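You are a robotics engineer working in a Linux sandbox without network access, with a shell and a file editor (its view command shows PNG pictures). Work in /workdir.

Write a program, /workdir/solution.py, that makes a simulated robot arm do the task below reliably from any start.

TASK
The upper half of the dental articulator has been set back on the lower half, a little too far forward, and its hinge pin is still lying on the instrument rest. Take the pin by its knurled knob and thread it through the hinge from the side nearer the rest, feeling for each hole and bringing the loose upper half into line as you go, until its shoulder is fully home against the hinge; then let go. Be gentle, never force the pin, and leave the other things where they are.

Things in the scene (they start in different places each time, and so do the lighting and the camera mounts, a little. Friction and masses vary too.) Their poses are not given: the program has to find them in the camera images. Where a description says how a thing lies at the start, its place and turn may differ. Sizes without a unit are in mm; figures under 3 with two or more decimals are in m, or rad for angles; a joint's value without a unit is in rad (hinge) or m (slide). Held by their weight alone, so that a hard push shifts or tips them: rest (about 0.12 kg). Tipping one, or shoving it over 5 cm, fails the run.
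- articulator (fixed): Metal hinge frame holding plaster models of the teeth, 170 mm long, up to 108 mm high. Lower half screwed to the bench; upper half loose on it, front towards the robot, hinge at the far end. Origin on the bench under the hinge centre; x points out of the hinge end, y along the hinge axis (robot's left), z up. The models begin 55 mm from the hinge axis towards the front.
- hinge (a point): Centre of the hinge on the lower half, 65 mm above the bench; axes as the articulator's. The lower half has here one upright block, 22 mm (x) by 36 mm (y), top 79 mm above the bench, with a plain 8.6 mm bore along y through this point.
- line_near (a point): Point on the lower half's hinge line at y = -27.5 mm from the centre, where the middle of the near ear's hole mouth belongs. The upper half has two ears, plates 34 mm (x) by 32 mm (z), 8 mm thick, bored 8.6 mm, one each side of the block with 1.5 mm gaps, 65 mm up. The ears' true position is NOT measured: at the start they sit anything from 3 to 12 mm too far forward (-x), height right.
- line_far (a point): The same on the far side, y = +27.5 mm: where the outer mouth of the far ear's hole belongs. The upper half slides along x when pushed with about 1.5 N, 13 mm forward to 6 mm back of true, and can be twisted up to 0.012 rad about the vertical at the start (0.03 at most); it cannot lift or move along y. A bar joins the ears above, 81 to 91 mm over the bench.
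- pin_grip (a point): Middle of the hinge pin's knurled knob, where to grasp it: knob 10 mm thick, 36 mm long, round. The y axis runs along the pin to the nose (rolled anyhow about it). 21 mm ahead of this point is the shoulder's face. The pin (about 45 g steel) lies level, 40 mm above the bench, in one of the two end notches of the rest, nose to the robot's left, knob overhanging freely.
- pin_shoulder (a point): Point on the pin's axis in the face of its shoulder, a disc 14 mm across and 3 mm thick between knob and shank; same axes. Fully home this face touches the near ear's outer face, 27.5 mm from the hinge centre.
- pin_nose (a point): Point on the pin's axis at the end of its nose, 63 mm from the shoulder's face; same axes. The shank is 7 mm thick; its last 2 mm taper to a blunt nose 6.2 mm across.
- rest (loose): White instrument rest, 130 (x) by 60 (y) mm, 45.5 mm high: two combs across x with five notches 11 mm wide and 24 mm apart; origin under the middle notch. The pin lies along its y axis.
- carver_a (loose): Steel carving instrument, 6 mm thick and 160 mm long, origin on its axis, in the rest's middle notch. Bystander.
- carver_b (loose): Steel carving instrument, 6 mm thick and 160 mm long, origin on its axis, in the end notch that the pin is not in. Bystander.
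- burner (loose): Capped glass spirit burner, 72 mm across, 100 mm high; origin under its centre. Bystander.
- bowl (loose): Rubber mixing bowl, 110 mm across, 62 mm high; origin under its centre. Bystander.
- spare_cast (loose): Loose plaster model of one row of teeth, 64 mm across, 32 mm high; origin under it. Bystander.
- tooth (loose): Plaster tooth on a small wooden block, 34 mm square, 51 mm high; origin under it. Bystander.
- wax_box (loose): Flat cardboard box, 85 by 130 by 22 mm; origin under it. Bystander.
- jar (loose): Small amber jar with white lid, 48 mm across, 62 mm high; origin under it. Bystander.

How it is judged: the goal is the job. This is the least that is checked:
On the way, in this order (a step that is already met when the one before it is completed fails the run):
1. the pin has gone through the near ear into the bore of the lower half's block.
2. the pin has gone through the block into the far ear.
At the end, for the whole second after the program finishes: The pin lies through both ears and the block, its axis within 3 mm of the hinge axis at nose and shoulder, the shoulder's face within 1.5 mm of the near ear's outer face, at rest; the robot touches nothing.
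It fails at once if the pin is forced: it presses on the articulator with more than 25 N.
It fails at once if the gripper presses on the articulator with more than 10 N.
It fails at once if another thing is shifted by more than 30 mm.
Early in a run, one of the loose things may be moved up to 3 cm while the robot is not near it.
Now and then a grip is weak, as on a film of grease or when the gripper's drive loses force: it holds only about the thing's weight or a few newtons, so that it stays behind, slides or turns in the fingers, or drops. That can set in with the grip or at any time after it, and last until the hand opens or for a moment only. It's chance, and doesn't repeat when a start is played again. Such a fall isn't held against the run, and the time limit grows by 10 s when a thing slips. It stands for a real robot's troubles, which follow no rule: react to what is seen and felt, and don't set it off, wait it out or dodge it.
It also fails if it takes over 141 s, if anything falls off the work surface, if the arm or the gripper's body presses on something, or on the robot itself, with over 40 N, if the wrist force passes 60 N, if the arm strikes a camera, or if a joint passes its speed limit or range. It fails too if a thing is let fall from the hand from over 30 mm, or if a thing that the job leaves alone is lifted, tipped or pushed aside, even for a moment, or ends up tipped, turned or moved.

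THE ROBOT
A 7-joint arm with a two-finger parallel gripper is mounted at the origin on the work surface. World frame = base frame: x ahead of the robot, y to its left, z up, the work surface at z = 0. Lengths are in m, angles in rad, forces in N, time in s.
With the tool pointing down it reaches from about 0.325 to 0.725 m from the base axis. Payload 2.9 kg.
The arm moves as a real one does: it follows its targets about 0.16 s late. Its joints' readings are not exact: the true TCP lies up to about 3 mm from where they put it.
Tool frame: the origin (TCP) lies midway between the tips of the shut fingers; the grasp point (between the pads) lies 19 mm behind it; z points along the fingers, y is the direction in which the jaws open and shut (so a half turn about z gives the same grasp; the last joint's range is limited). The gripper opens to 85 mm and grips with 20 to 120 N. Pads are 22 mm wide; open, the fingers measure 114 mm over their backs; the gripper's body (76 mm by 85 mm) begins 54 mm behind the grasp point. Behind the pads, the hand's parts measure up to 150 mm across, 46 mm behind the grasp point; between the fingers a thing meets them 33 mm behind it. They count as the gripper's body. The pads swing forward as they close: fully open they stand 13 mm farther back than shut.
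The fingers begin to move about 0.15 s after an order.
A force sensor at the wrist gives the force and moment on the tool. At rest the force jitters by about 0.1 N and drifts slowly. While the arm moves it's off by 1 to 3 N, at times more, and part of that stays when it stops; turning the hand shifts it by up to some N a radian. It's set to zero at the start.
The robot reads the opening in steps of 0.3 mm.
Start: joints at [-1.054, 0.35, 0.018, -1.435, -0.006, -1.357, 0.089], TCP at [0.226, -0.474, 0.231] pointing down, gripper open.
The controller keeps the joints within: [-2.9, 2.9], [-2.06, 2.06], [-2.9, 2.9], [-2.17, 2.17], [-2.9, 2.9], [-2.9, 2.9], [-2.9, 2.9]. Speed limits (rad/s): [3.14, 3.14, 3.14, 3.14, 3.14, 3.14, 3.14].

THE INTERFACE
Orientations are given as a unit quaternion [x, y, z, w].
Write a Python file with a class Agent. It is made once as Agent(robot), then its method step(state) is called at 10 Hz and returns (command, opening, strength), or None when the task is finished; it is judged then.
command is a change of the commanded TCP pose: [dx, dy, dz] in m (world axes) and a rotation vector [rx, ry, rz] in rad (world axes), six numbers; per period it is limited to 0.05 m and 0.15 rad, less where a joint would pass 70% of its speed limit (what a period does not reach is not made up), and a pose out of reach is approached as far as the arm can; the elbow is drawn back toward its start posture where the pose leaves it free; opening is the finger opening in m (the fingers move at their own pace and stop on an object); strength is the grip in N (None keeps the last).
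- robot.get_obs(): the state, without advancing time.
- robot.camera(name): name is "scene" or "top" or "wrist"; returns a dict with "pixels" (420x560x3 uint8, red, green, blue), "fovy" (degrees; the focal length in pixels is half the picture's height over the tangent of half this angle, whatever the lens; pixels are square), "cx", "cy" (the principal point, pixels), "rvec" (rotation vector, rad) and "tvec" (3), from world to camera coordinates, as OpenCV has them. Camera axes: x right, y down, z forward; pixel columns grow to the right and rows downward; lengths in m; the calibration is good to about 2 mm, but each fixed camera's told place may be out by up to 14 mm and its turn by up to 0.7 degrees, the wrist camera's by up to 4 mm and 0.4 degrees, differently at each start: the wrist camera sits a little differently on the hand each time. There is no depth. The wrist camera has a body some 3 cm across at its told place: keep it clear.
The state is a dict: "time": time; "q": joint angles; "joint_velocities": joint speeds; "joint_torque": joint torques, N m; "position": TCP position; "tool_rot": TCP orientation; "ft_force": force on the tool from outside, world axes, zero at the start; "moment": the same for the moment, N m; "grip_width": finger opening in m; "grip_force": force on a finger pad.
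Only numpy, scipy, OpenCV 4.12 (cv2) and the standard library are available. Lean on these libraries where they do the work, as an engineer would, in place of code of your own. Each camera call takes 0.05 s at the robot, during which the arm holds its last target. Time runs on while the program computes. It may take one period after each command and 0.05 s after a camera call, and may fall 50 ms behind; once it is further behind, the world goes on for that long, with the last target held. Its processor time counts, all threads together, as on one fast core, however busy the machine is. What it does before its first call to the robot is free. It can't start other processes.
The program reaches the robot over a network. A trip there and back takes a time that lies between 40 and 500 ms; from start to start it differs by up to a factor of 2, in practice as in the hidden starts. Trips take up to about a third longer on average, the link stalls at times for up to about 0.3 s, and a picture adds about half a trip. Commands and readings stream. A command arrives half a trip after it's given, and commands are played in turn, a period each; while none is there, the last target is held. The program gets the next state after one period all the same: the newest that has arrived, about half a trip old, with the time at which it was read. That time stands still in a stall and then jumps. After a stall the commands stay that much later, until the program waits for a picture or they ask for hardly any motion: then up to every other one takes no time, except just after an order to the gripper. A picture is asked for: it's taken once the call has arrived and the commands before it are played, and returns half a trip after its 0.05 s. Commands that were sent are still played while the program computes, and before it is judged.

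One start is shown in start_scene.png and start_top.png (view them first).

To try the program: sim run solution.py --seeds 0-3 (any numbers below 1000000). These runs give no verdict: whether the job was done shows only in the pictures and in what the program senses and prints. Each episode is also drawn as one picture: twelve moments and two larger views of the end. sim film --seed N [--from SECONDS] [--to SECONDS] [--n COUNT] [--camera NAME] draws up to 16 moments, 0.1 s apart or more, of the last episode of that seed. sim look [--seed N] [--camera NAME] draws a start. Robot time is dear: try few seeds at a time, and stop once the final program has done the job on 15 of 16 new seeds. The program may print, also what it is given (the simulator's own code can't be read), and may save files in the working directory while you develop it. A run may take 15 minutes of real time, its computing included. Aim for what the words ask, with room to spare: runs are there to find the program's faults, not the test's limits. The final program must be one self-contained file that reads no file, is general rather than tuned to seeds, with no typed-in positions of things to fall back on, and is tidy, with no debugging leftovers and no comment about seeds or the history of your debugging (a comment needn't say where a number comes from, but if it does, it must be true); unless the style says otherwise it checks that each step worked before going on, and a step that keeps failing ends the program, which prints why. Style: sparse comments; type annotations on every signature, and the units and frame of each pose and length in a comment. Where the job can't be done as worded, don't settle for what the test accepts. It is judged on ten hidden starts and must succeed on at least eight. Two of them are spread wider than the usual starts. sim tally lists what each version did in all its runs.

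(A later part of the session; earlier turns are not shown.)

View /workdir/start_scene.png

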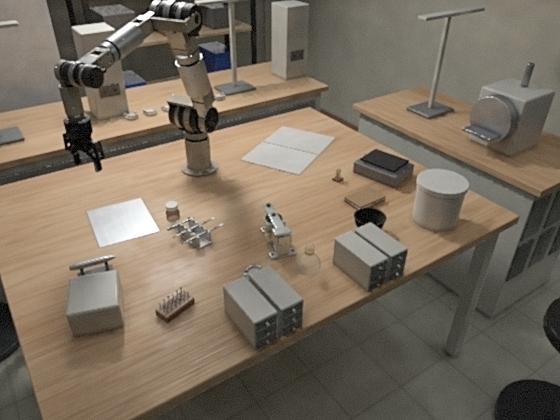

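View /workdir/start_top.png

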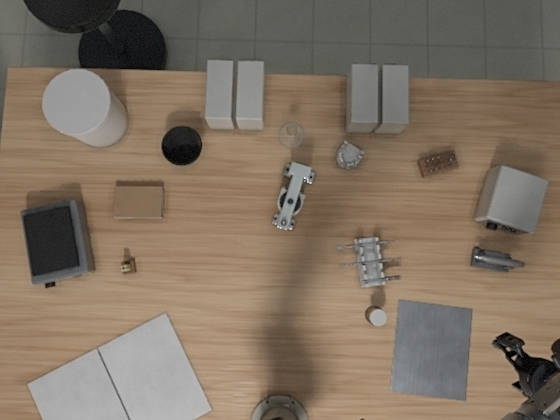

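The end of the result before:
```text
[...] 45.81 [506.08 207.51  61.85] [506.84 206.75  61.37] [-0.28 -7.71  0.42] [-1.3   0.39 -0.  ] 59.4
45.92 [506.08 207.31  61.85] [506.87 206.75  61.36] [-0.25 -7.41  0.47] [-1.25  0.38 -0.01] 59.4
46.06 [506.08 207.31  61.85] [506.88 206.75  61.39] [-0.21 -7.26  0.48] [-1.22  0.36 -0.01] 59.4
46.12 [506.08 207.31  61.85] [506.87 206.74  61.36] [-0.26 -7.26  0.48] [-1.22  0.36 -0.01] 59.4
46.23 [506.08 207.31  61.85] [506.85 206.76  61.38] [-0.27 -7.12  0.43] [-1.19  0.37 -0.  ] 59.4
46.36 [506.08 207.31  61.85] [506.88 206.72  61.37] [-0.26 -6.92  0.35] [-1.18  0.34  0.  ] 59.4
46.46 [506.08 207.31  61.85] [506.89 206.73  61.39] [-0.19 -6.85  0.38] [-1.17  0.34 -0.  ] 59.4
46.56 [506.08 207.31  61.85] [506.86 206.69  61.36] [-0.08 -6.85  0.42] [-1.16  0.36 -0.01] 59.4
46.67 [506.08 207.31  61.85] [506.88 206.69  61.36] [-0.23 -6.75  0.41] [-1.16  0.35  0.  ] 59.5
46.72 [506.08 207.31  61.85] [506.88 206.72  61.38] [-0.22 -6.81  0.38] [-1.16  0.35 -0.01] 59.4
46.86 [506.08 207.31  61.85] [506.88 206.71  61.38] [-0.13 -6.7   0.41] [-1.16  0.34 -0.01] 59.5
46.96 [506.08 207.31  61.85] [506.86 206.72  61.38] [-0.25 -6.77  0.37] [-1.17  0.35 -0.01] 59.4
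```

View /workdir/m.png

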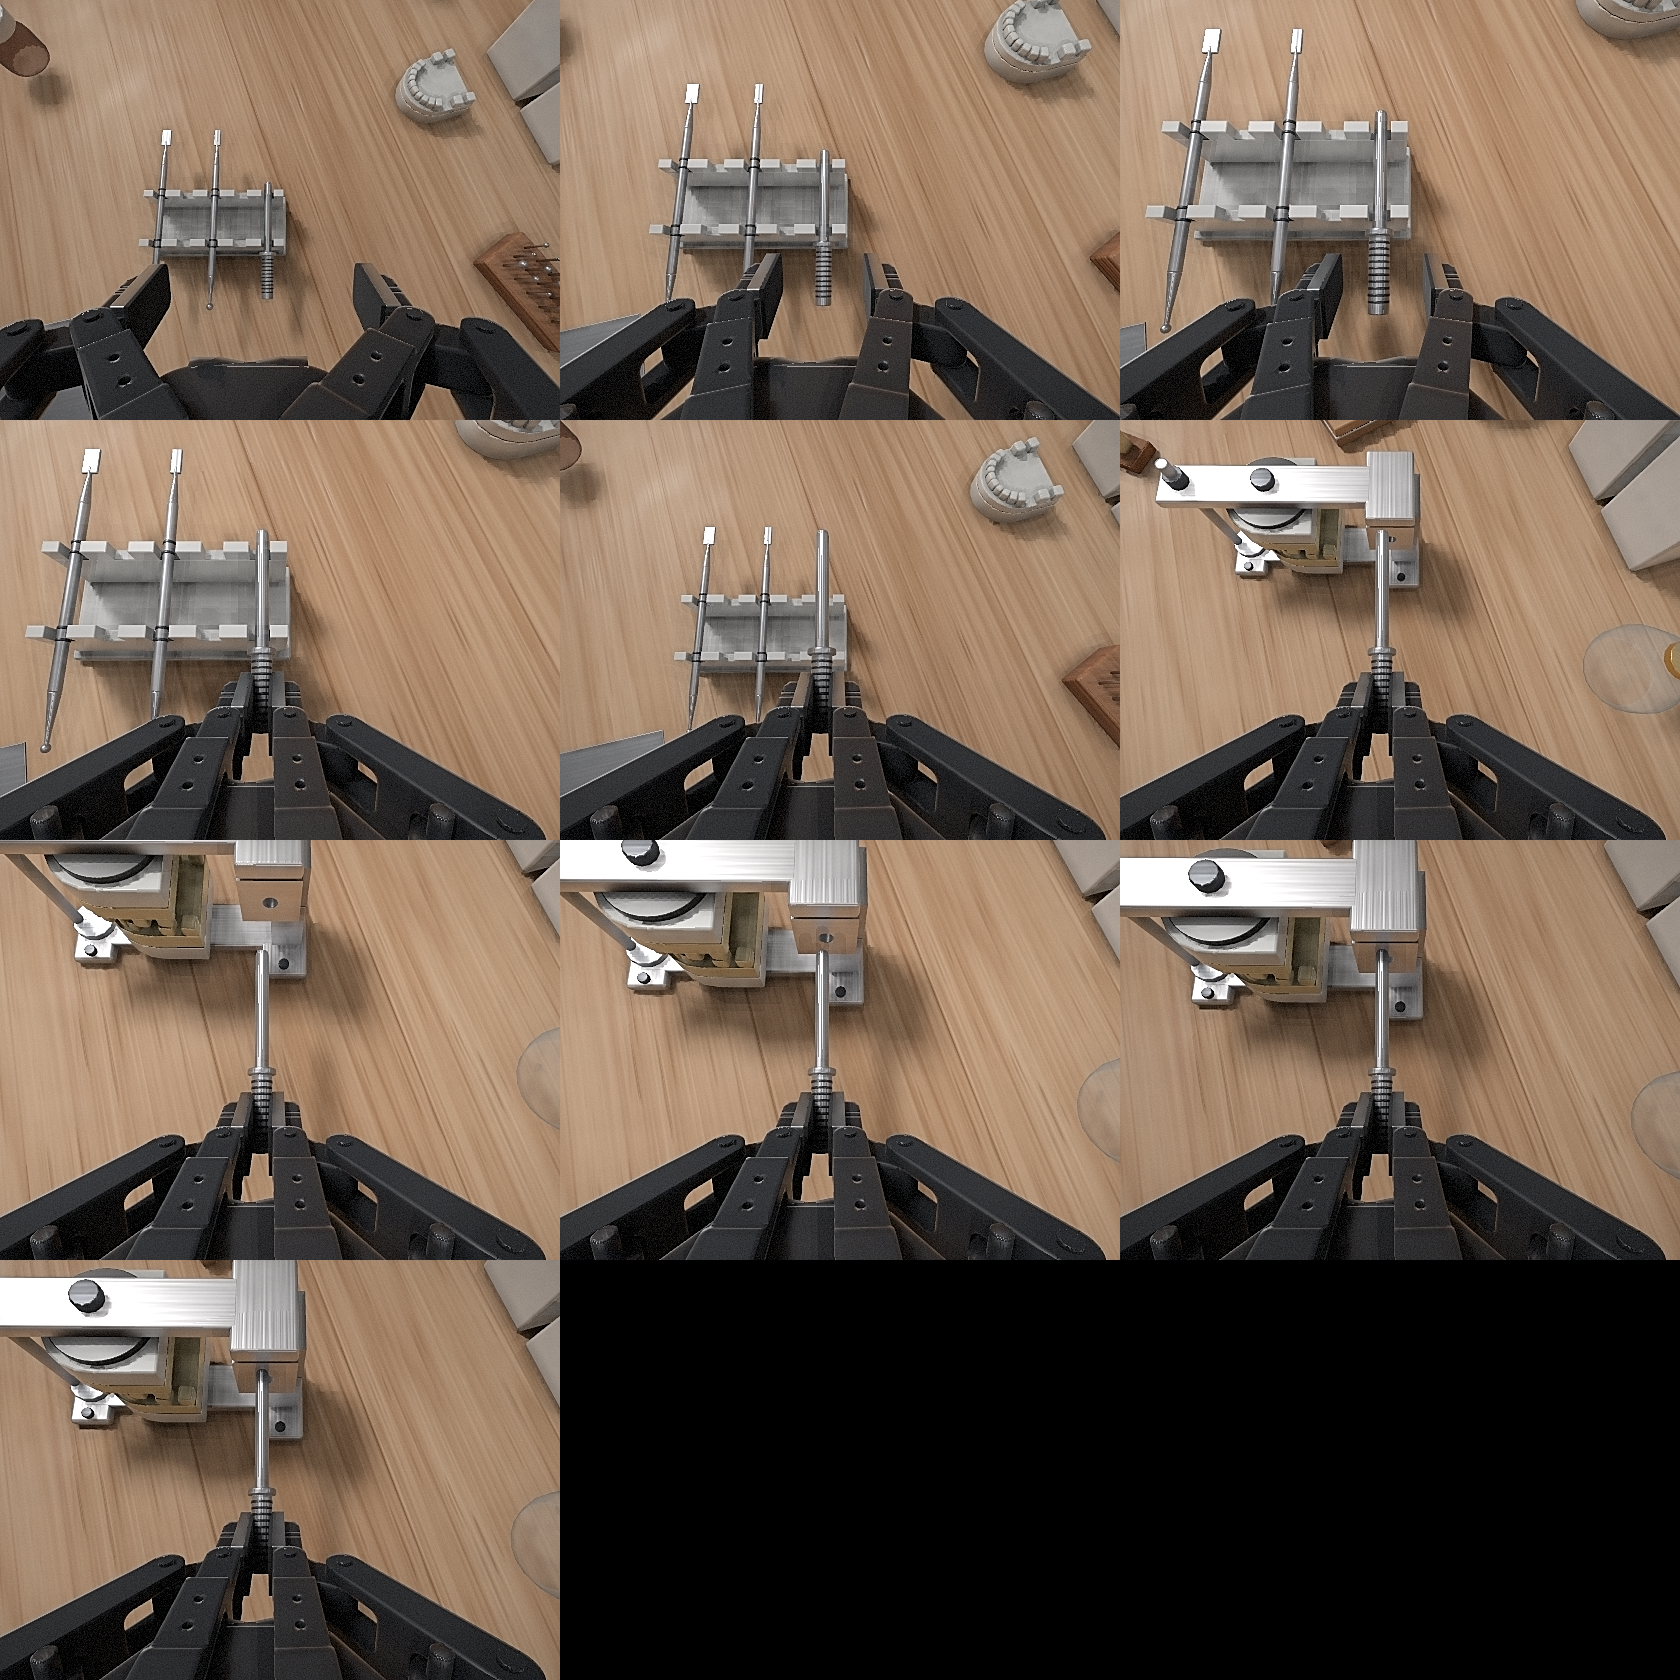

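```bash
cd /workdir; python3 -c "
import pickle,cv2,numpy as np
sh,log=pickle.load(open('d/e2.pkl','rb'))
def cr(i,x,y,w=110,h=280,k=5): return cv2.resize(sh[i]['pixels'][y:y+h,x:x+w,::-1],None,fx=k,fy=k,interpolation=cv2.INTER_CUBIC)
cv2.imwrite('m.png',np.hstack([cr(5,205,90),cr(7,205,90),cr(10,205,40)]))
cv2.imwrite('m2.png',np.vstack([cr(9,50,0,280,170,6),cr(3,120,230,280,130,6)]))
"
```

View /workdir/m.png

View /workdir/m2.png

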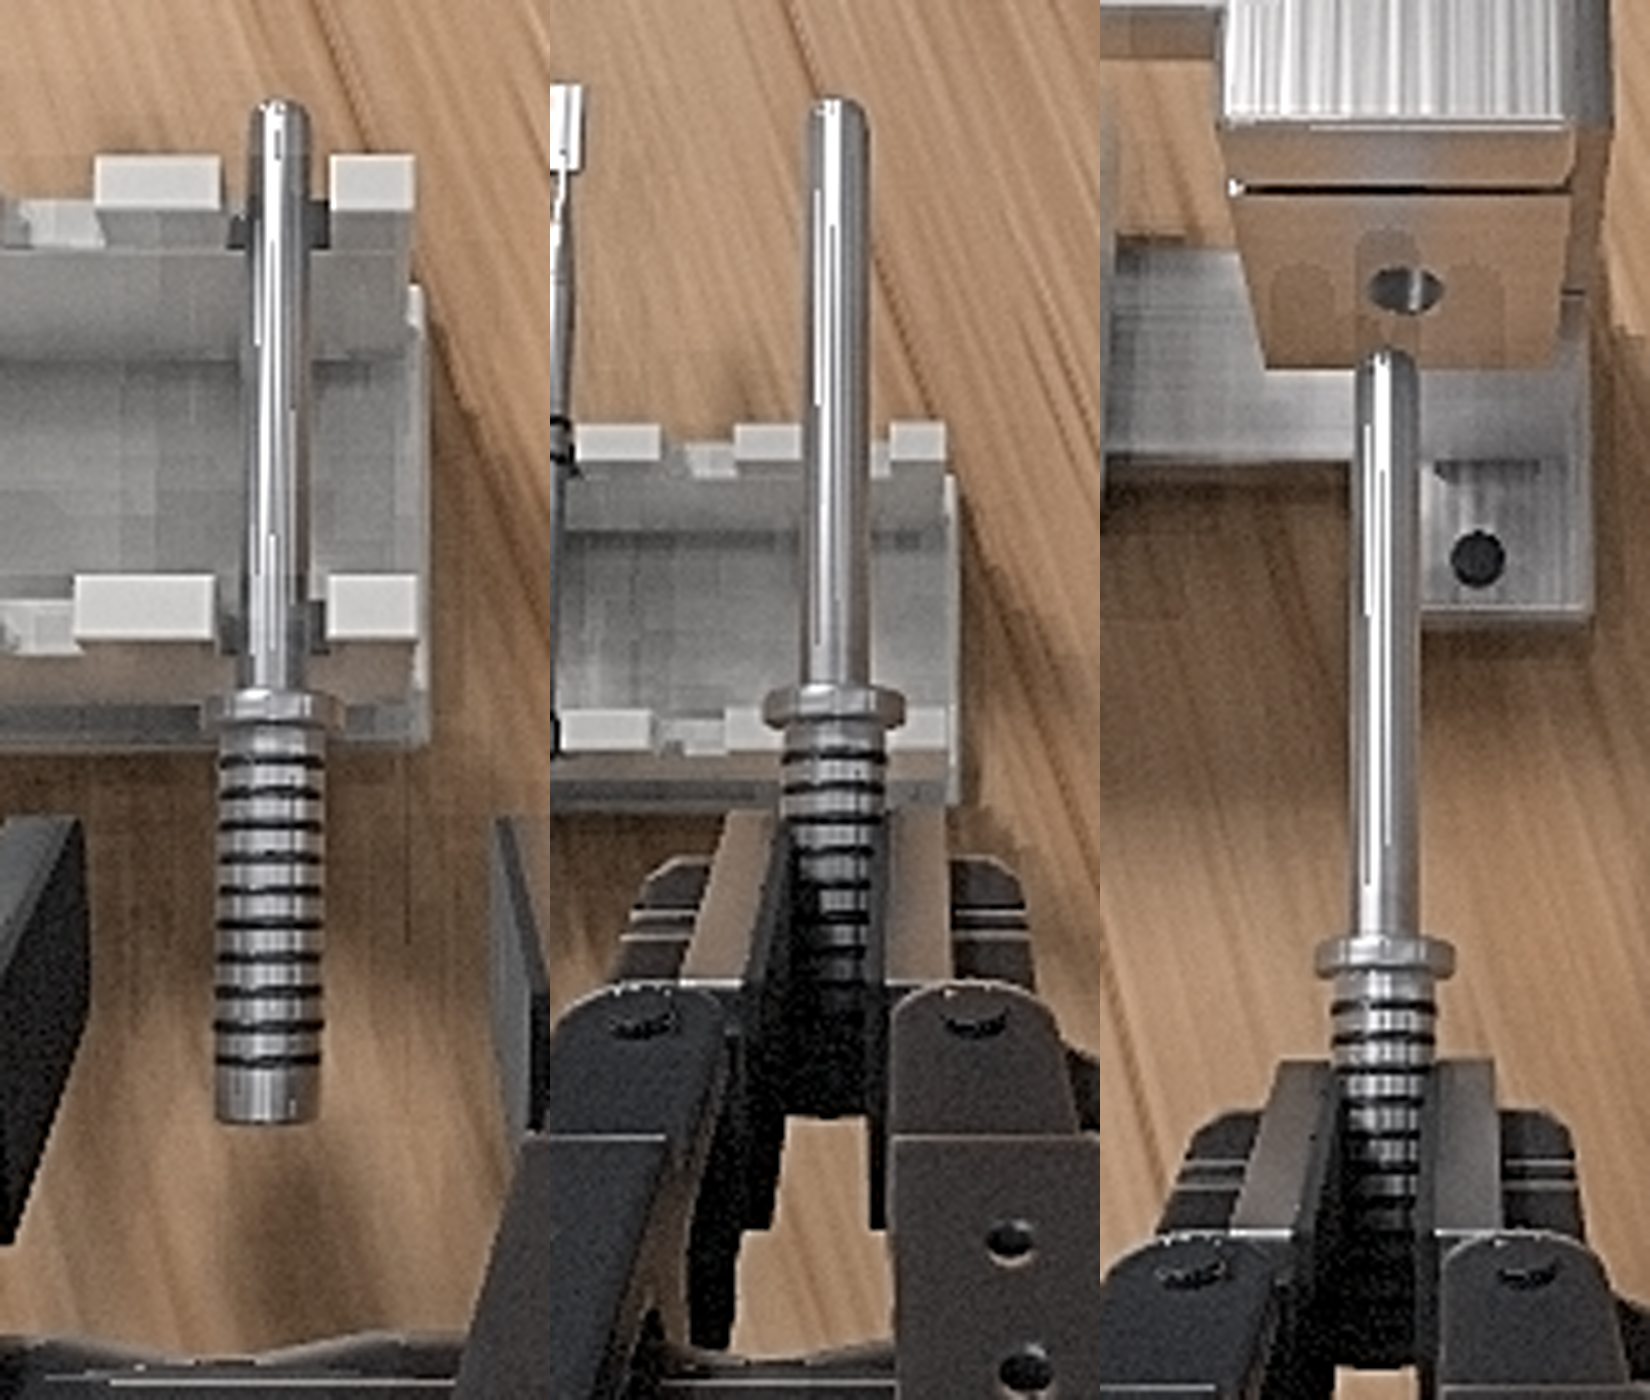

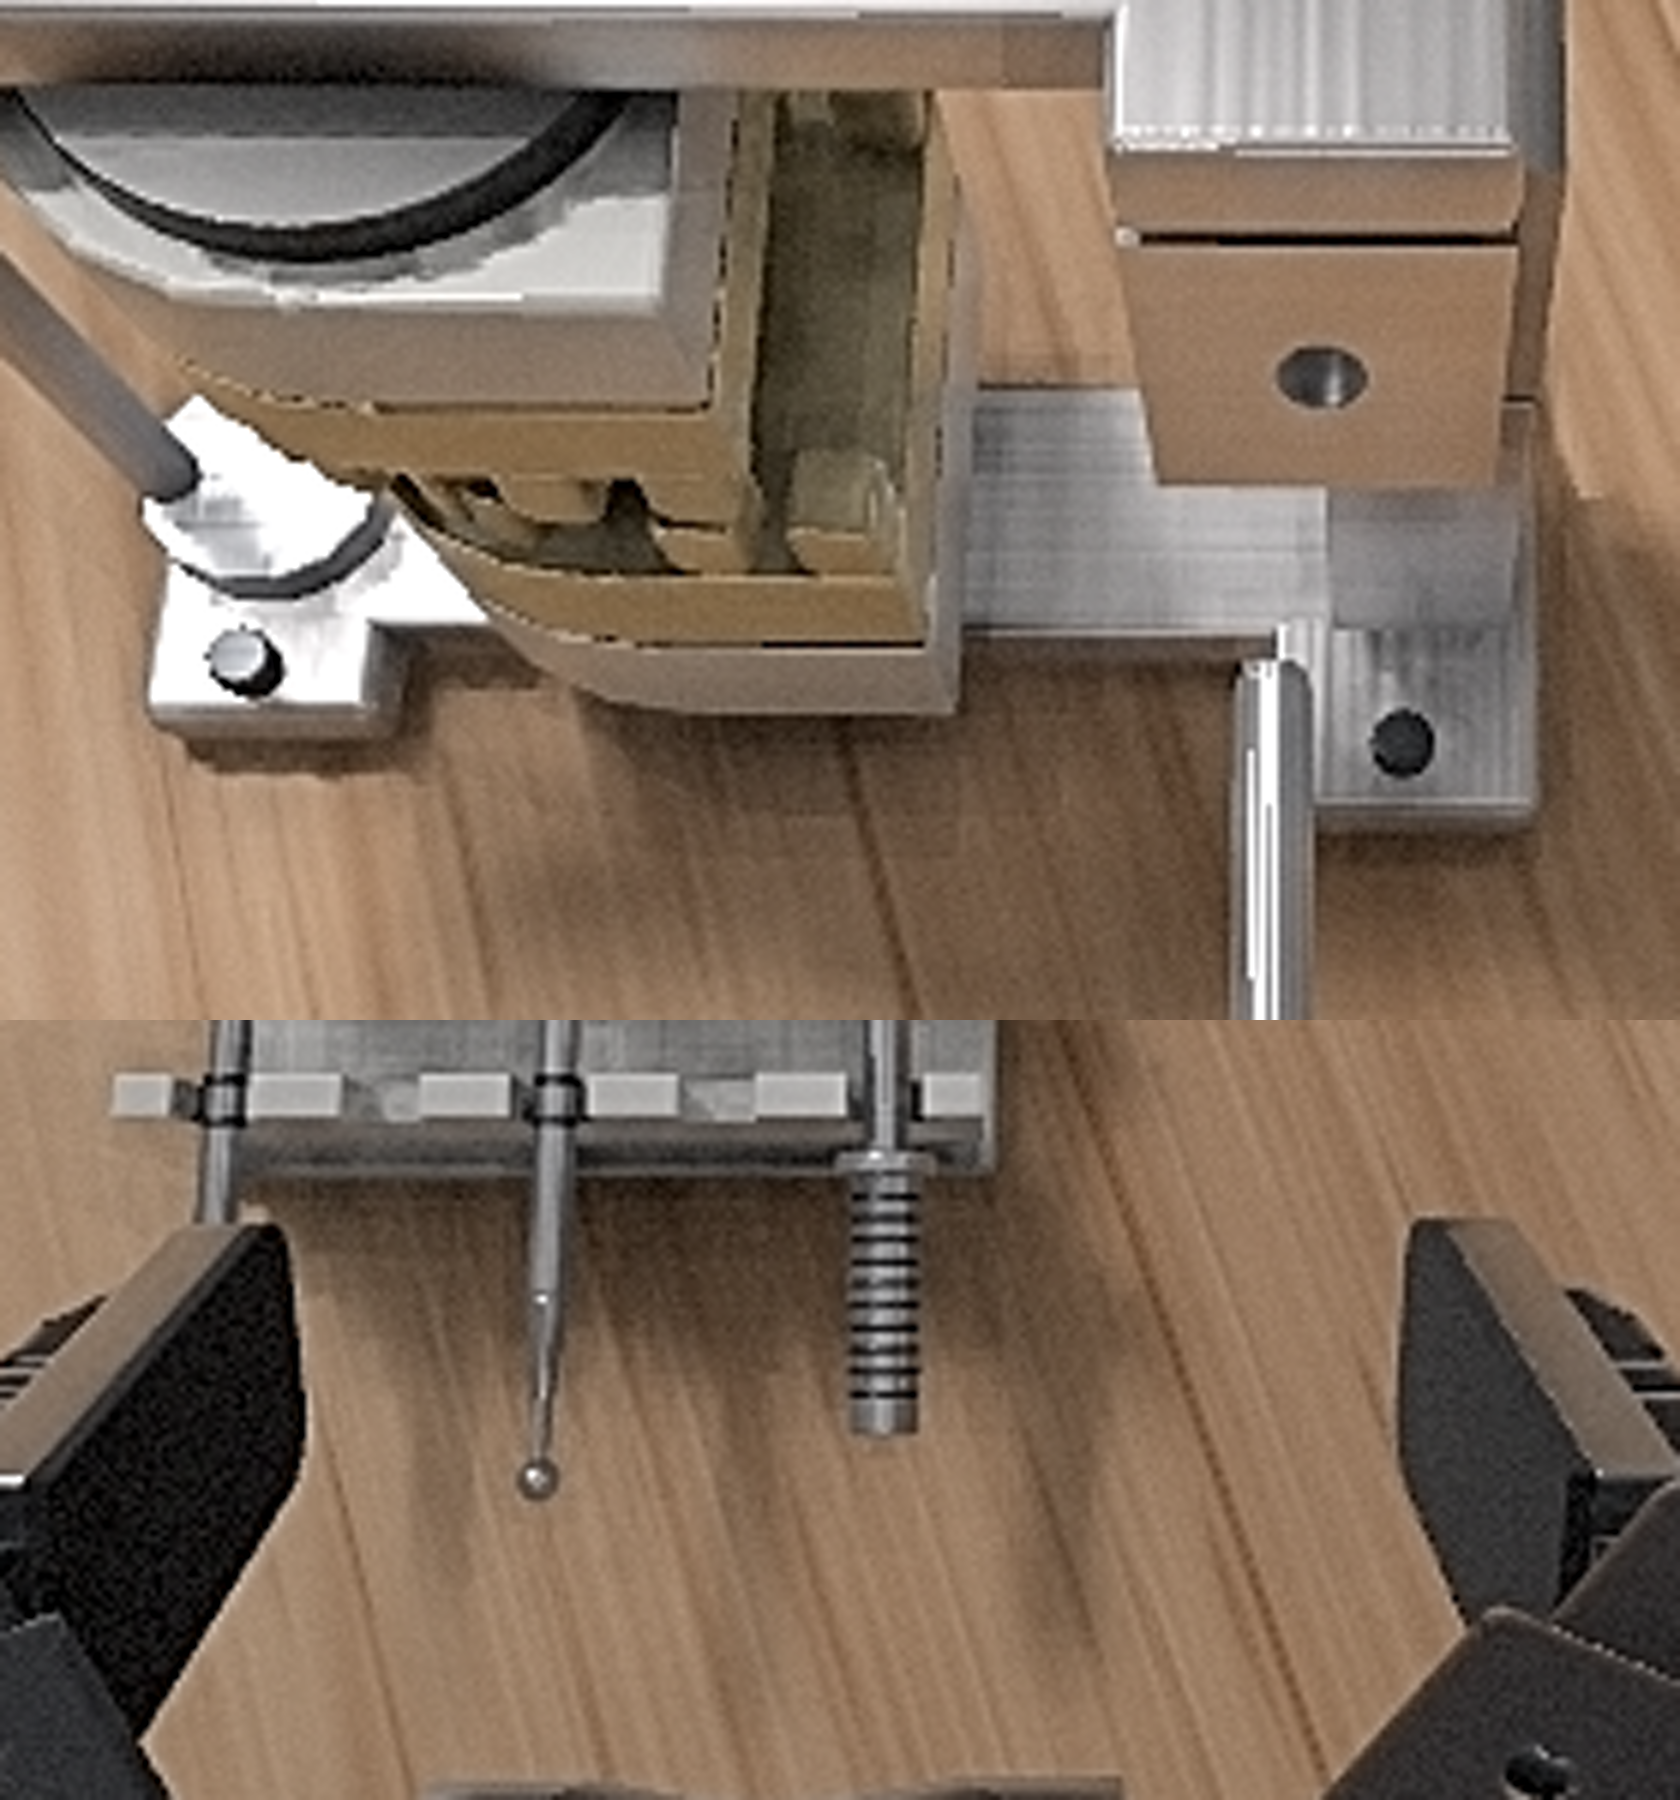

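```bash
cd /workdir; cat > vis.py <<'E'
from __future__ import annotations

from collections.abc import Callable, Generator, Sequence
from dataclasses import dataclass
from typing import Any

import cv2
import numpy as np
from scipy.ndimage import map_coordinates
from scipy.optimize import least_squares
from scipy.spatial.transform import Rotation

cv2.setNumThreads(1)
Array = np.ndarray
MM = 1e-3
X, Y, Z = np.eye(3)


def unit(v: Array) -> Array:
    return v / np.linalg.norm(v, axis=-1, keepdims=True)


@dataclass(frozen=True)
class Pose:
    """Pose of a child frame in its parent: origin p (m) and rotation matrix r."""
    p: Array
    r: Array

    def __matmul__(self, other: Pose) -> Pose:
        return Pose(self.at(other.p), self.r @ other.r)

    def inv(self) -> Pose:
        return Pose(-self.r.T @ self.p, self.r.T)

    def at(self, points: Array) -> Array:
        return self.p + points @ self.r.T

    def shifted(self, shift: Array) -> Pose:
        return Pose(self.p + shift, self.r)

    def nudged(self, x: Array) -> Pose:
        return self @ Pose(x[:3], turn(x[3:6]))


def turn(rotvec: Array) -> Array:
    return cv2.Rodrigues(np.asarray(rotvec, float))[0]


ORIGIN = Pose(np.zeros(3), np.eye(3))


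class View:
    def __init__(self, shot: dict[str, Any], mount_error: Array) -> None:
        rgb = shot["pixels"].astype(np.float32)
        self.light = rgb.mean(axis=2)
        self.warmth = rgb[..., 0] - rgb[..., 2]
        saturation = self.warmth / (self.light + 10)
        self.grey = np.clip(1.5 - 2 * saturation / np.percentile(saturation, 70), 0, 1).astype(np.float32)
        self.focal = rgb.shape[0] / 2 / np.tan(np.radians(shot["fovy"]) / 2)
        self.centre = np.array([shot["cx"], shot["cy"]])
        told = Pose(np.asarray(shot["tvec"], float), turn(shot["rvec"])).inv()
        self.pose = told.shifted(told.r @ mount_error)

    def project(self, points: Array) -> Array:
        local = (points - self.pose.p) @ self.pose.r
        return self.centre + self.focal * local[..., :2] / np.maximum(local[..., 2:], 1e-3)

    def plan(self, image: Array, corner: Array, size: tuple[int, int], scale: float, fill: float) -> Array:
        square = np.array([[0, 0, 0], [1, 0, 0], [1, 1, 0], [0, 1, 0]]) * 0.1
        warp = cv2.getPerspectiveTransform(np.float32(square[:, :2] / scale), np.float32(self.project(corner + square)))
        return cv2.warpPerspective(image, warp, size, flags=cv2.INTER_LINEAR | cv2.WARP_INVERSE_MAP, borderValue=fill)


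GREY_TO_WOOD, DARK_TO_LIGHT, DARK_LINE = range(3)


def edge(points: Array, along: Array, outward: Array, kind: int = GREY_TO_WOOD) -> Array:
    n = len(points)
    return np.c_[points, np.broadcast_to(along, (n, 3)), np.broadcast_to(outward, (n, 3)), np.full(n, kind)]


def line(a: Sequence[float], b: Sequence[float], outward: Array, count: int, kind: int = GREY_TO_WOOD) -> Array:
    a, b = np.array(a) * MM, np.array(b) * MM
    return edge(np.linspace(a, b, count), unit(b - a), outward, kind)


def circle(centre: Sequence[float], radius: float, u: Array, v: Array, count: int, kind: int = GREY_TO_WOOD) -> Array:
    angle = np.linspace(0, 2 * np.pi, count, endpoint=False)[:, None]
    outward = np.cos(angle) * u + np.sin(angle) * v
    return edge((np.array(centre) + radius * outward) * MM, np.cos(angle) * v - np.sin(angle) * u, outward, kind)


def placed(edges: Array, pose: Pose) -> Array:
    return np.c_[pose.at(edges[:, :3]), edges[:, 3:6] @ pose.r.T, edges[:, 6:9] @ pose.r.T, edges[:, 9]]


def find_edges(view: View, edges: Array, reach: float) -> tuple[Array, Array, Array]:
    uv = view.project(edges[:, :3])
    along = unit(view.project(edges[:, :3] + edges[:, 3:6] * 1e-4) - uv + 1e-12)
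    normal = along[:, ::-1] * [1, -1]
    normal *= np.sign(np.sum(normal * (view.project(edges[:, :3] + edges[:, 6:9] * 1e-4) - uv), axis=1))[:, None]
    steps = np.arange(-reach - 2, reach + 2.01, 0.5)
    grid = (uv[:, None, None] + steps[:, None, None] * normal[:, None, None]
            + np.array([-1, 0, 1])[:, None] * along[:, None, None])
    warmth, light = (map_coordinates(image, [grid[..., 1], grid[..., 0]], order=1, cval=np.nan).mean(axis=2)
                     for image in (view.warmth, view.light))
    kind = edges[:, 9:]
    rising = np.where(kind == GREY_TO_WOOD, warmth / np.percentile(view.warmth[::4, ::4], 70),
                      light / np.percentile(view.light[::4, ::4], 70))
    response = np.where(kind == DARK_LINE, (rising[:, 6:] + rising[:, :-6]) / 2 - rising[:, 3:-3],
                        (rising[:, 6:] + rising[:, 5:-1] - rising[:, 1:-5] - rising[:, :-6]) / 2)
    response = np.nan_to_num(response)
    steps = steps[3:-3]
    peak = (response[:, 1:-1] >= response[:, 2:]) & (response[:, 1:-1] > response[:, :-2])
    best = np.argmax(peak * response[:, 1:-1] * (1 - 0.4 * (steps[1:-1] / reach) ** 2), axis=1)
    rows = np.arange(len(edges))
    low, top, high = (response[rows, best + k] for k in range(3))
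    offset = steps[best + 1] + 0.25 * (high - low) / np.maximum(2 * top - low - high, 1e-6)
    found = peak[rows, best] & (top > 0.15)
    return uv + np.where(found, offset, 0)[:, None] * normal, normal, found


def fit(view: View, model: Callable[[Array], Array], sigma: Array, reaches: Sequence[float],
        start: Array | None = None) -> tuple[Array, Array]:
    x = np.zeros(len(sigma)) if start is None else start / sigma
    for reach in reaches:
        target, normal, found = find_edges(view, model(x * sigma), reach)
        spread = max(0.5, reach / 5)

        def misses(x: Array) -> Array:
            return np.sum((view.project(model(x * sigma)[:, :3]) - target) * normal, axis=1)

        x = least_squares(lambda x: np.r_[np.arctan(misses(x)[found] / spread / 2) * 1.5, x], x,
                          method="lm", max_nfev=6 * (len(x) + 1)).x
    return x * sigma, found & (np.abs(misses(x)) < 1.0)


def pin_edges(eye: Array, nose: float = 84, ring0: float = 15, pitch: float = 3, rs: float = 3.5, rk: float = 5, end: float = -18) -> Array:
    """Pin frame; eye is the camera's position in it."""
    up = unit(eye * [1, 0, 1])
    side = np.cross(Y, up)
    parts = []
    for s in (side, -side):
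        parts += [line(s * rs + Y * 25, s * rs + Y * 81, s, 15), line(s * rk + Y * -16, s * rk + Y * 15, s, 8)]
    for y, radius, outward in ((nose, 3.1, Y), (end, 5, -Y)):
        facing = np.tanh(np.dot(y * MM * Y - eye, outward) / 0.003)
        angle = np.linspace(-0.4, 0.4, 5)[:, None]
        rim = np.cos(angle) * up * facing + np.sin(angle) * side
        parts.append(edge((y * Y + radius * rim) * MM, side, outward))
    rings = (np.arange(10)[:, None] * -pitch + ring0) * Y
    parts.append(edge((rings + 5 * up) * MM, side, Y, DARK_LINE))
    return np.vstack(parts)
E
cat > util.py <<'E'
import cv2,numpy as np
def draw(view,rgb,edges,ok,box=None,k=4):
    uv=view.project(edges[:,:3])
    if box is None:
        lo=np.clip(uv.min(0)-15,0,[500,380]).astype(int); hi=np.clip(uv.max(0)+15,40,[560,420]).astype(int); box=(*lo,*(hi-lo))
    x,y,w,h=box
    im=cv2.resize(rgb[y:y+h,x:x+w,::-1],None,fx=k,fy=k,interpolation=cv2.INTER_CUBIC)
    for p,o in zip(uv,ok):
        q=((p-[x,y]+.5)*k-.5); 
        if abs(q).max()<1e4: cv2.circle(im,tuple(int(round(a)) for a in q),2,(0,255,0) if o else (0,0,255),-1)
    return im
def tile(ims,n):
    h=max(i.shape[0] for i in ims); w=max(i.shape[1] for i in ims)
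    ims=[cv2.copyMakeBorder(i,0,h-i.shape[0],0,w-i.shape[1],0) for i in ims]
    while len(ims)%n: ims.append(ims[0]*0)
    return np.vstack([np.hstack(ims[i:i+n]) for i in range(0,len(ims),n)])
E
cat > c1.py <<'E'
import pickle; from vis import *; from util import *
np.set_printoptions(precision=2,suppress=True,linewidth=200)
sh,log=pickle.load(open('d/e2.pkl','rb'))
def tool(c): return Pose(c['st']['position'],Rotation.from_quat(c['st']['tool_rot']).as_matrix())
# fingers
def fe(h=42.5,z=-13): return np.vstack([e for s in (1,-1) for e in (line((8,s*h,z),(-8,s*h,z),-s*Y,10,DARK_TO_LIGHT),line((11,s*(h+1),z),(11,s*(h+3),z),X,4,DARK_TO_LIGHT))])
ims=[]
for i in (0,1,2,3):
    v=View(sh[i],np.zeros(3)); T=tool(sh[i]); m=lambda x:placed(fe(),T.shifted(-v.pose.r@x))
    x,ok=fit(v,m,np.full(3,.004),(10,6,3,2)); print('mount',x*1e3,ok.mean())
ims.append(draw(v,sh[i]['pixels'],m(x),ok))
me=x
for me in (np.zeros(3),me):
  for i in (3,4,5,6):
    v=View(sh[i],me); P0=Pose(np.array([.469,-.334,.04]),turn(Z*-.3267))
    m=lambda x:placed(pin_edges(P0.inv().at(v.pose.p)),P0.nudged(x))
    x,ok=fit(v,lambda x:m(x)[:-10],np.array([.01,.01,.01,.002,1e-5,.1]),(10,10,6,3,2)); P=P0.nudged(x); 
    t,n,f=find_edges(v,m(x),3)
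    print(i,P.p*1e3,x[3:]*1e3,ok.mean(),(np.sum((t-v.project(m(x)[:,:3]))*n,1))[-20:])
    if me.any(): ims.append(draw(v,sh[i]['pixels'],m(x),np.r_[ok,f[-10:]]))
cv2.imwrite('m.png',tile(ims[1:],4)); cv2.imwrite('m2.png',ims[0])
E
python3 c1.py
```

View /workdir/m.png

View /workdir/m2.png

```text
mount [-1.4  -3.46  1.59] 1.0
mount [-1.43 -3.47  1.62] 1.0
mount [-1.43 -3.5   1.53] 1.0
mount [-1.44 -3.53  1.51] 1.0
3 [ 468.7  -332.     40.66] [ 0.07 -0.    0.72] 0.5178571428571429 [ 0.31  0.22  0.13 -0.02 -0.42  0.03  0.03  0.05  0.06  0.07 -0.89 -0.83 -0.65 -0.96  2.66 -0.74 -0.98 -1.01 -0.68 -0.85]
4 [ 468.71 -332.62   39.52] [ 0.16 -0.    1.68] 0.5 [ 0.17  0.09  0.05 -0.    0.01  0.08  0.1   0.06  0.05  0.01 -1.03 -0.95 -0.86 -0.89 -0.84 -0.83 -0.88 -0.83 -0.88 -1.03]
5 [ 468.91 -332.95   39.4 ] [ 0.18 -0.    3.38] 0.4107142857142857 [ 0.03 -0.07 -0.03  0.16  0.19  0.01  0.12  0.03 -0.    0.06 -1.42 -0.75 -1.64 -1.   -1.35 -1.88 -1.57 -0.87 -1.15 -0.97]
6 [ 470.61 -333.23   39.87] [0.   0.   8.51] 0.26785714285714285 [ 0.13  0.01  0.   -0.01 -0.1  -0.36  0.48  0.42 -0.2  -0.18 -1.38 -0.94 -1.65 -0.82 -1.42 -1.91 -0.86 -0.94  0.    0.  ]
3 [ 468.55 -327.96   40.  ] [0.07 0.   0.76] 0.5178571428571429 [ 0.32  0.23  0.14 -0.01 -0.4   0.03  0.03  0.05  0.05  0.06 -0.89 -0.83 -0.65 -0.96  2.67 -0.74 -0.98 -1.01 -0.68 -0.84]
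4 [ 468.57 -328.58   38.87] [ 0.16 -0.    1.74] 0.5 [ 0.16  0.09  0.05  0.    0.01  0.08  0.09  0.06  0.05  0.01 -1.03 -0.95 -0.86 -0.89 -0.84 -0.84 -0.88 -0.83 -0.88 -1.02]
5 [ 468.76 -328.91   38.74] [ 0.18 -0.    3.37] 0.4107142857142857 [ 0.04 -0.07 -0.03  0.16  0.2   0.01  0.11  0.03 -0.    0.07 -1.42 -0.76 -1.63 -1.03 -1.36 -1.88 -1.58 -0.91 -2.13 -0.97]
6 [ 470.46 -329.2    39.22] [-0.   -0.    8.48] 0.26785714285714285 [ 0.12  0.01  0.   -0.01 -0.1  -0.38  0.45  0.43 -0.19 -0.19 -1.38 -0.94 -1.63 -0.82 -1.42 -1.9  -0.87 -0.95  0.    0.  ]
```

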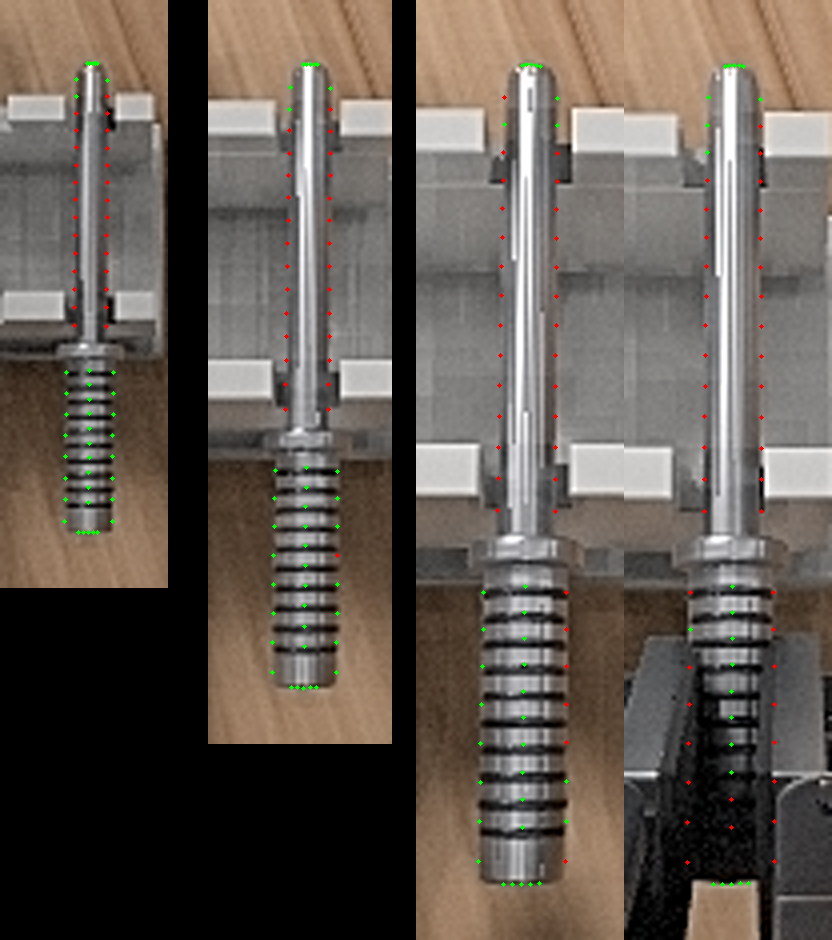

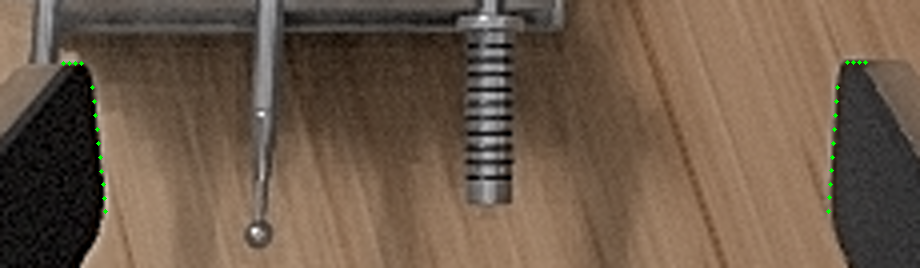

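```bash
cd /workdir; cat > c2.py <<'E'
import pickle; from vis import *; from util import *
np.set_printoptions(precision=2,suppress=True,linewidth=200)
s2,_=pickle.load(open('d/e2.pkl','rb')); s1,_=pickle.load(open('d/e1.pkl','rb'))
me=np.array([-1.43,-3.5,1.55])*MM
D=dict(bw=27.5,bx=17,aw=15,az=91,ax=-165,ez=49,gz=81,hr=4.3,rx=16,rw=43,rz=8,bw2=18,sy=35,sz=10,sr=3.5,f0=-163,f1=-135,fw=30,ah=81)
def models(d):
    globals().update(d)
    U=np.vstack([line((-15,-bw,91),(15,-bw,91),-Y,8),line((-15,bw,91),(15,bw,91),Y,8),line((-bx,17,91),(-bx,26,91),-X,4),line((-bx,-17,91),(-bx,-26,91),-X,3),
      line((-20,aw,az),(-50,aw,az),Y,8),line((-125,aw,az),(-160,aw,az),Y,8),line((-20,-aw,az),(-160,-aw,az),-Y,20),line((ax,-13,az),(ax,13,az),-X,6),
      line((-15,-27.5,ez),(15,-27.5,ez),Z,8),line((-13,-27.5,gz),(13,-27.5,gz),Z,8,DARK_LINE),circle((0,-27.5,65),hr,X,Z,16),line((-17,-27.5,50),(-17,-27.5,58),X,3)])
    L=np.vstack([line((-14,-rw,rz),(14,-rw,rz),-Y,8),line((rx,-41,rz),(rx,-15,rz),X,10),line((-rx,-41,rz),(-rx,-21,rz),-X,8),line((-50,-bw2,rz),(-19,-bw2,rz),-Y,8),line((-50,bw2,rz),(-35,bw2,rz),Y,4),
      circle((0,-sy,sz),sr,X,Y,10,DARK_TO_LIGHT),line((f0+2,-fw,rz),(f1-2,-fw,rz),-Y,6),line((f0,-fw+2,rz),(f0,-fw+12,rz),-X,4),line((f1,-fw+2,rz),(f1,-fw+9,rz),X,3)])
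    return U,L
A0=Pose(np.array([.586,.1535,0]),turn(Z*-.2962))
def model(x,U,L):
    A=A0.nudged(x[:6]); return np.vstack([placed(U,A@Pose(X*(x[6]-.008),turn(Z*x[7]))),placed(L,A)])
shots=[s1[6],s1[10],s2[8],s2[9],s2[10],s2[11]]; V=[View(c,me) for c in shots]
sig=np.array([.01,.01,.004,.005,.005,.03,.004,.007])
U,L=models(D); xs=[]
for v in V:
    x,ok=fit(v,lambda x:model(x,U,L),sig,(14,10,6,3,3)); xs.append(x); print(x*1e3,ok.mean())
K=list(D); d0=np.array([D[k] for k in K],float); ds=np.array([.3 if k in('bw','bx','az','ez','gz','hr') else 2 for k in K])
z=np.r_[np.zeros(len(K)),np.mean(xs,0)[6:],np.array(xs)[:,:6].ravel()]
def unpack(z):
    U,L=models(dict(zip(K,d0+z[:len(K)]))); n=len(K)
    return [model(np.r_[p,z[n:n+2]],U,L) for p in z[n+2:].reshape(-1,6)]
for reach in (5,4,3,2):
    obs=[find_edges(v,e,reach) for v,e in zip(V,unpack(z))]
    def res(z):
        r=[np.arctan(np.sum((v.project(e[:,:3])-t)*n,1)[f])*1.5 for v,e,(t,n,f) in zip(V,unpack(z),obs)]
        P=z[len(K)+2:].reshape(-1,6); m=P[2:].mean(0)
        return np.concatenate(r+[z[:len(K)]/ds,((P-m)/np.array([.002]*3+[.004]*3))[:2].ravel(),((P-m)/np.array([.0004]*3+[.001]*3))[2:].ravel(),m[3:5]/.005])
    z=least_squares(res,z,x_scale='jac').x
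print(dict(zip(K,(d0+z[:len(K)]).round(2).tolist()))); print(z[len(K):len(K)+2]*1e3); print(z[len(K)+2:].reshape(-1,6)*1e3)
ims=[draw(v,c['pixels'],e,f&(abs(np.sum((v.project(e[:,:3])-t)*n,1))<.7),k=3) for v,c,e,(t,n,f) in zip(V,shots,unpack(z),obs)]
cv2.imwrite('m.png',tile(ims,2))
U,L=models(dict(zip(K,d0+z[:len(K)])))
for v in V:
    x,ok=fit(v,lambda x:model(x,U,L),sig,(14,10,6,3,3)); print(x*1e3,ok.mean(),A0.inv().at(A0.nudged(x[:6]).at(np.array([x[6]-.008,-.0275,.065])))*1e3)
E
python3 c2.py
```

View /workdir/m.png

```text
[  0.87   1.79  -3.56   2.65 -11.66 -11.45   0.32  -2.74] 0.7329192546583851
[  0.44  -1.63  -3.59  -3.02  -2.35 -11.59  -0.63   3.33] 0.6956521739130435
[  1.35   3.74  -5.32   0.83 -12.62 -14.75  -0.44  -2.64] 0.7329192546583851
[ 1.58  2.51 -4.32 -4.22  0.3  -9.97 -1.02  3.52] 0.4658385093167702
[ 1.31  1.94 -3.95 -1.44  1.19 -6.69 -1.13  0.72] 0.4409937888198758
[ 0.79  1.63 -3.22  1.29  1.92 -3.17 -0.68 -1.25] 0.515527950310559
{'bw': 27.68, 'bx': 16.72, 'aw': 14.95, 'az': 91.19, 'ax': -161.04, 'ez': 48.82, 'gz': 81.99, 'hr': 4.1, 'rx': 16.79, 'rw': 42.41, 'rz': 6.72, 'bw2': 18.02, 'sy': 34.82, 'sz': 9.87, 'sr': 4.09, 'f0': -157.32, 'f1': -130.41, 'fw': 29.14, 'ah': 81.0}
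[-0.75  4.29]
[[  0.45   1.92  -3.45   3.9    3.22  -5.09]
 [  0.27   0.34  -4.81   5.65  -2.17 -12.19]
 [  0.43   3.1   -4.08   4.94   2.09  -7.95]
 [  0.93   2.74  -3.63   4.81   2.76  -7.24]
 [  0.67   2.38  -3.74   5.11   2.79  -7.84]
 [  0.58   2.19  -3.72   5.03   2.81  -7.91]]
[ 0.42  1.94 -3.55  2.6   3.49 -3.65 -0.79  3.02] 0.8074534161490683 [ -8.24 -25.7   61.41]
[  0.37   0.26  -4.8    5.1   -3.62 -11.9   -0.78   0.44] 0.8012422360248447 [ -8.97 -27.46  60.02]
[ 0.41  3.34 -4.43  4.65  2.31 -7.14 -0.92  2.31] 0.8012422360248447 [ -8.55 -24.4   60.46]
[ 0.84  2.64 -3.56  4.    2.18 -7.24 -0.56  5.35] 0.6149068322981367 [ -7.77 -25.05  61.34]
[  0.67   2.05  -3.32   4.83   0.47 -10.65  -0.5    6.33] 0.5838509316770186 [ -8.09 -25.67  61.55]
[  0.43   1.91  -3.33   4.76  -0.97 -10.21  -0.2    3.97] 0.5838509316770186 [ -8.11 -25.81  61.53]
```

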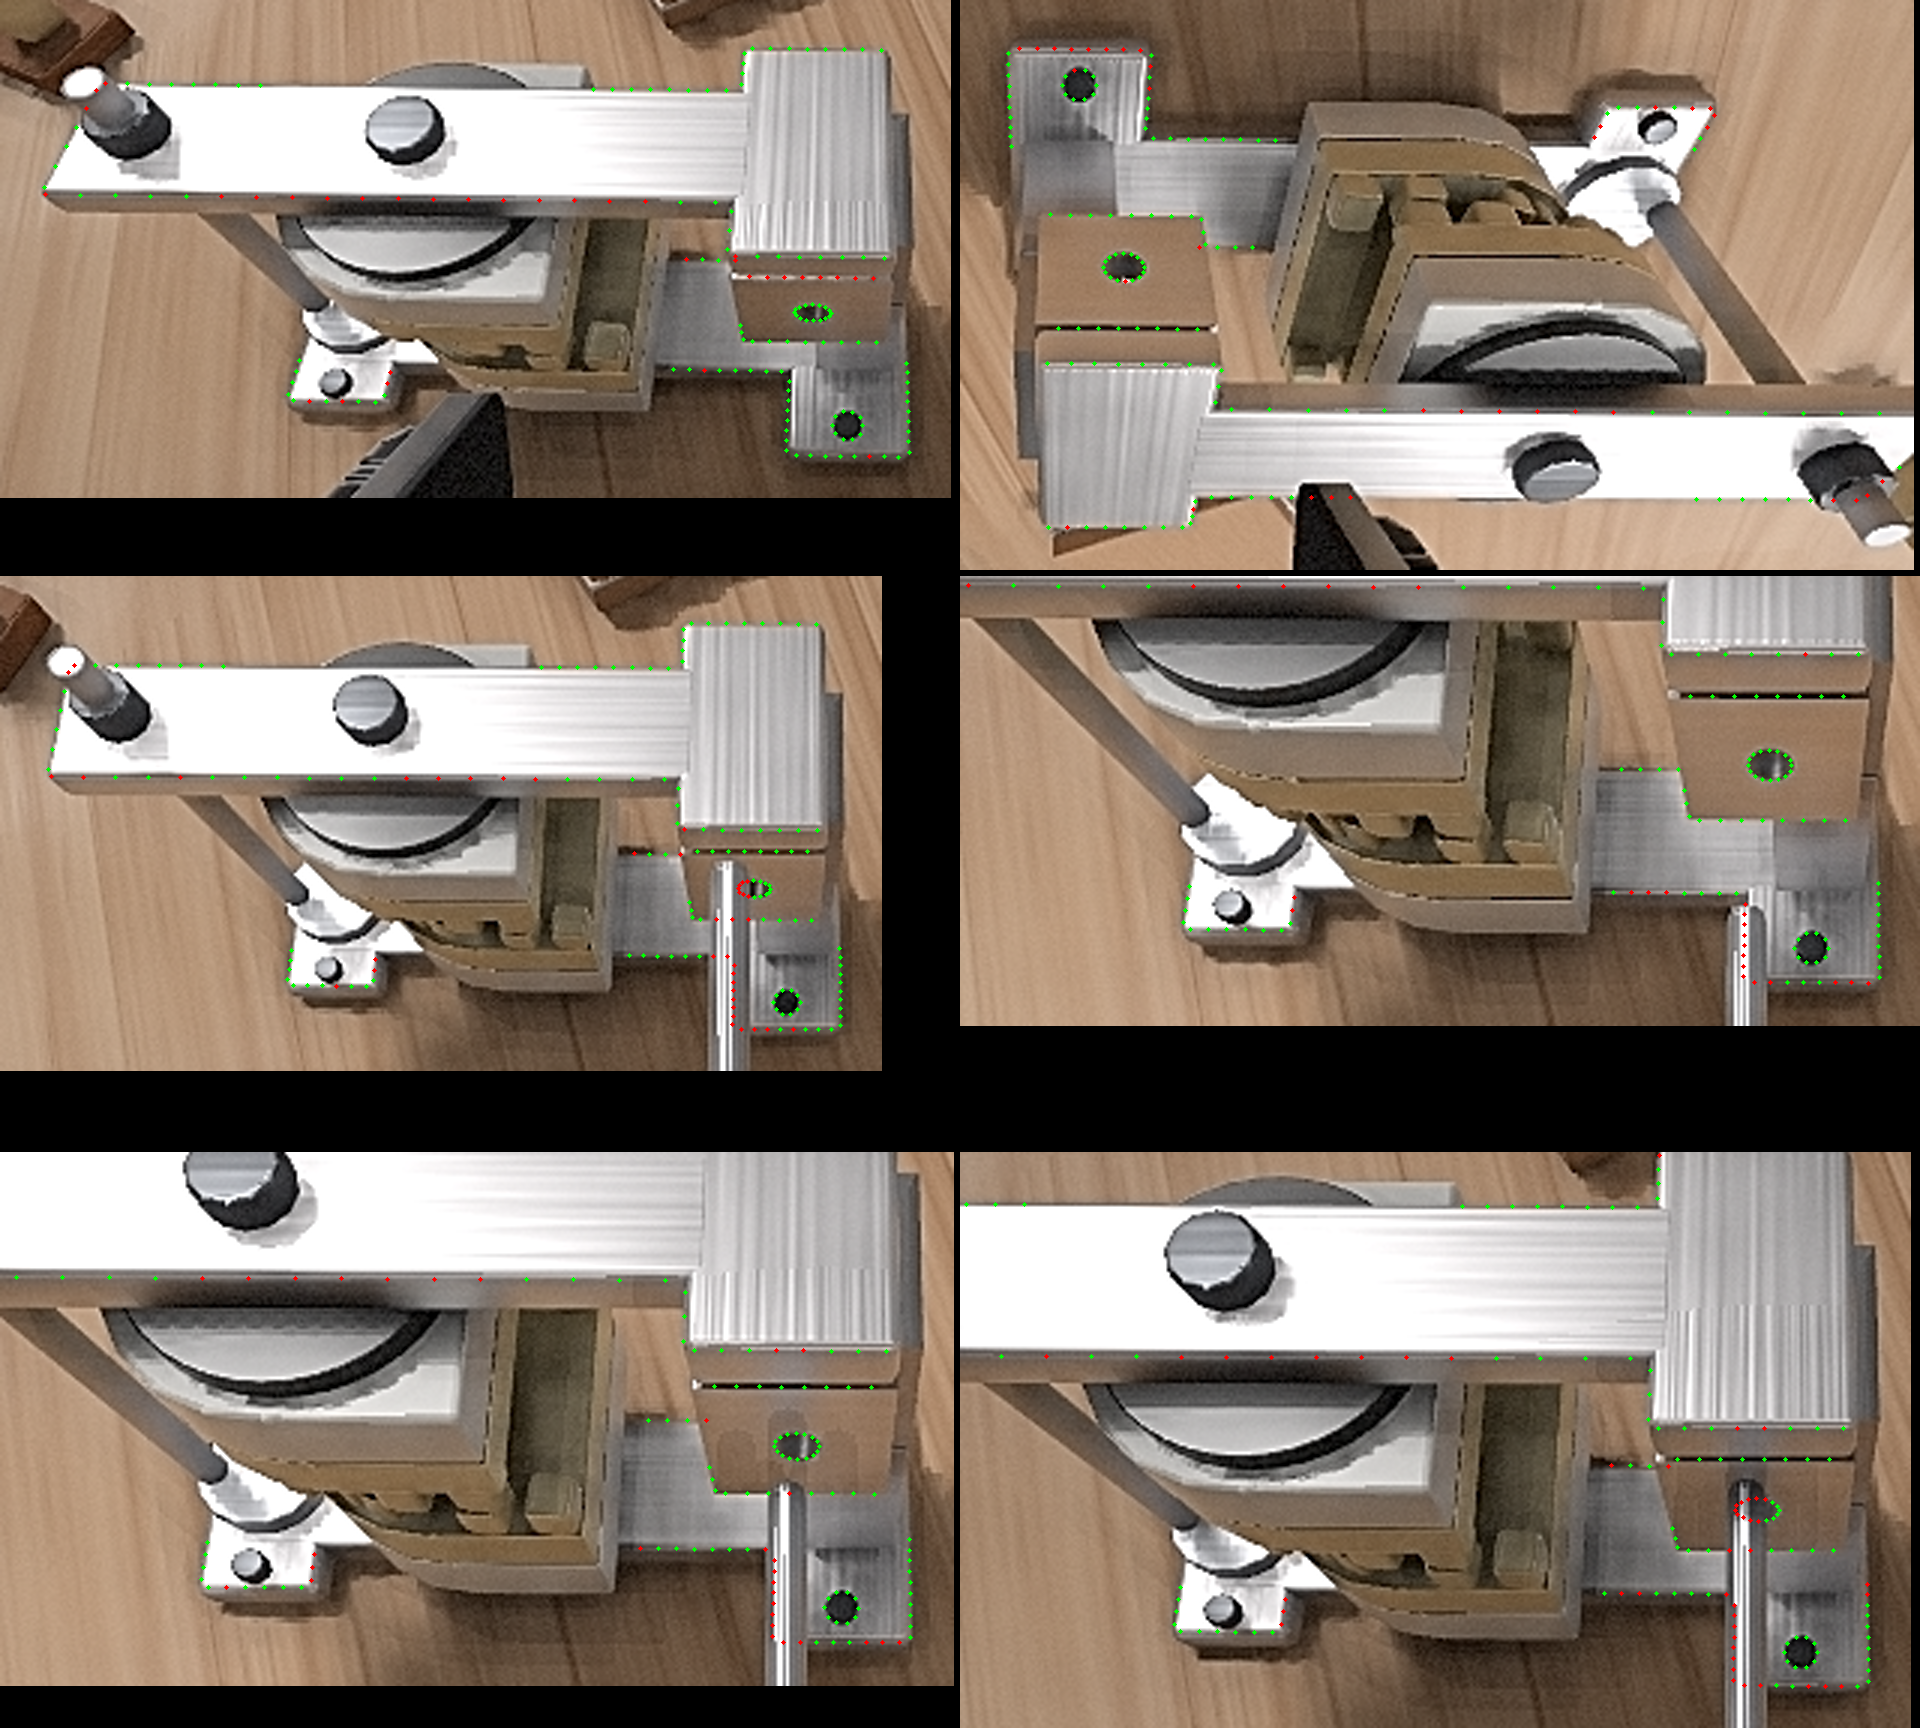

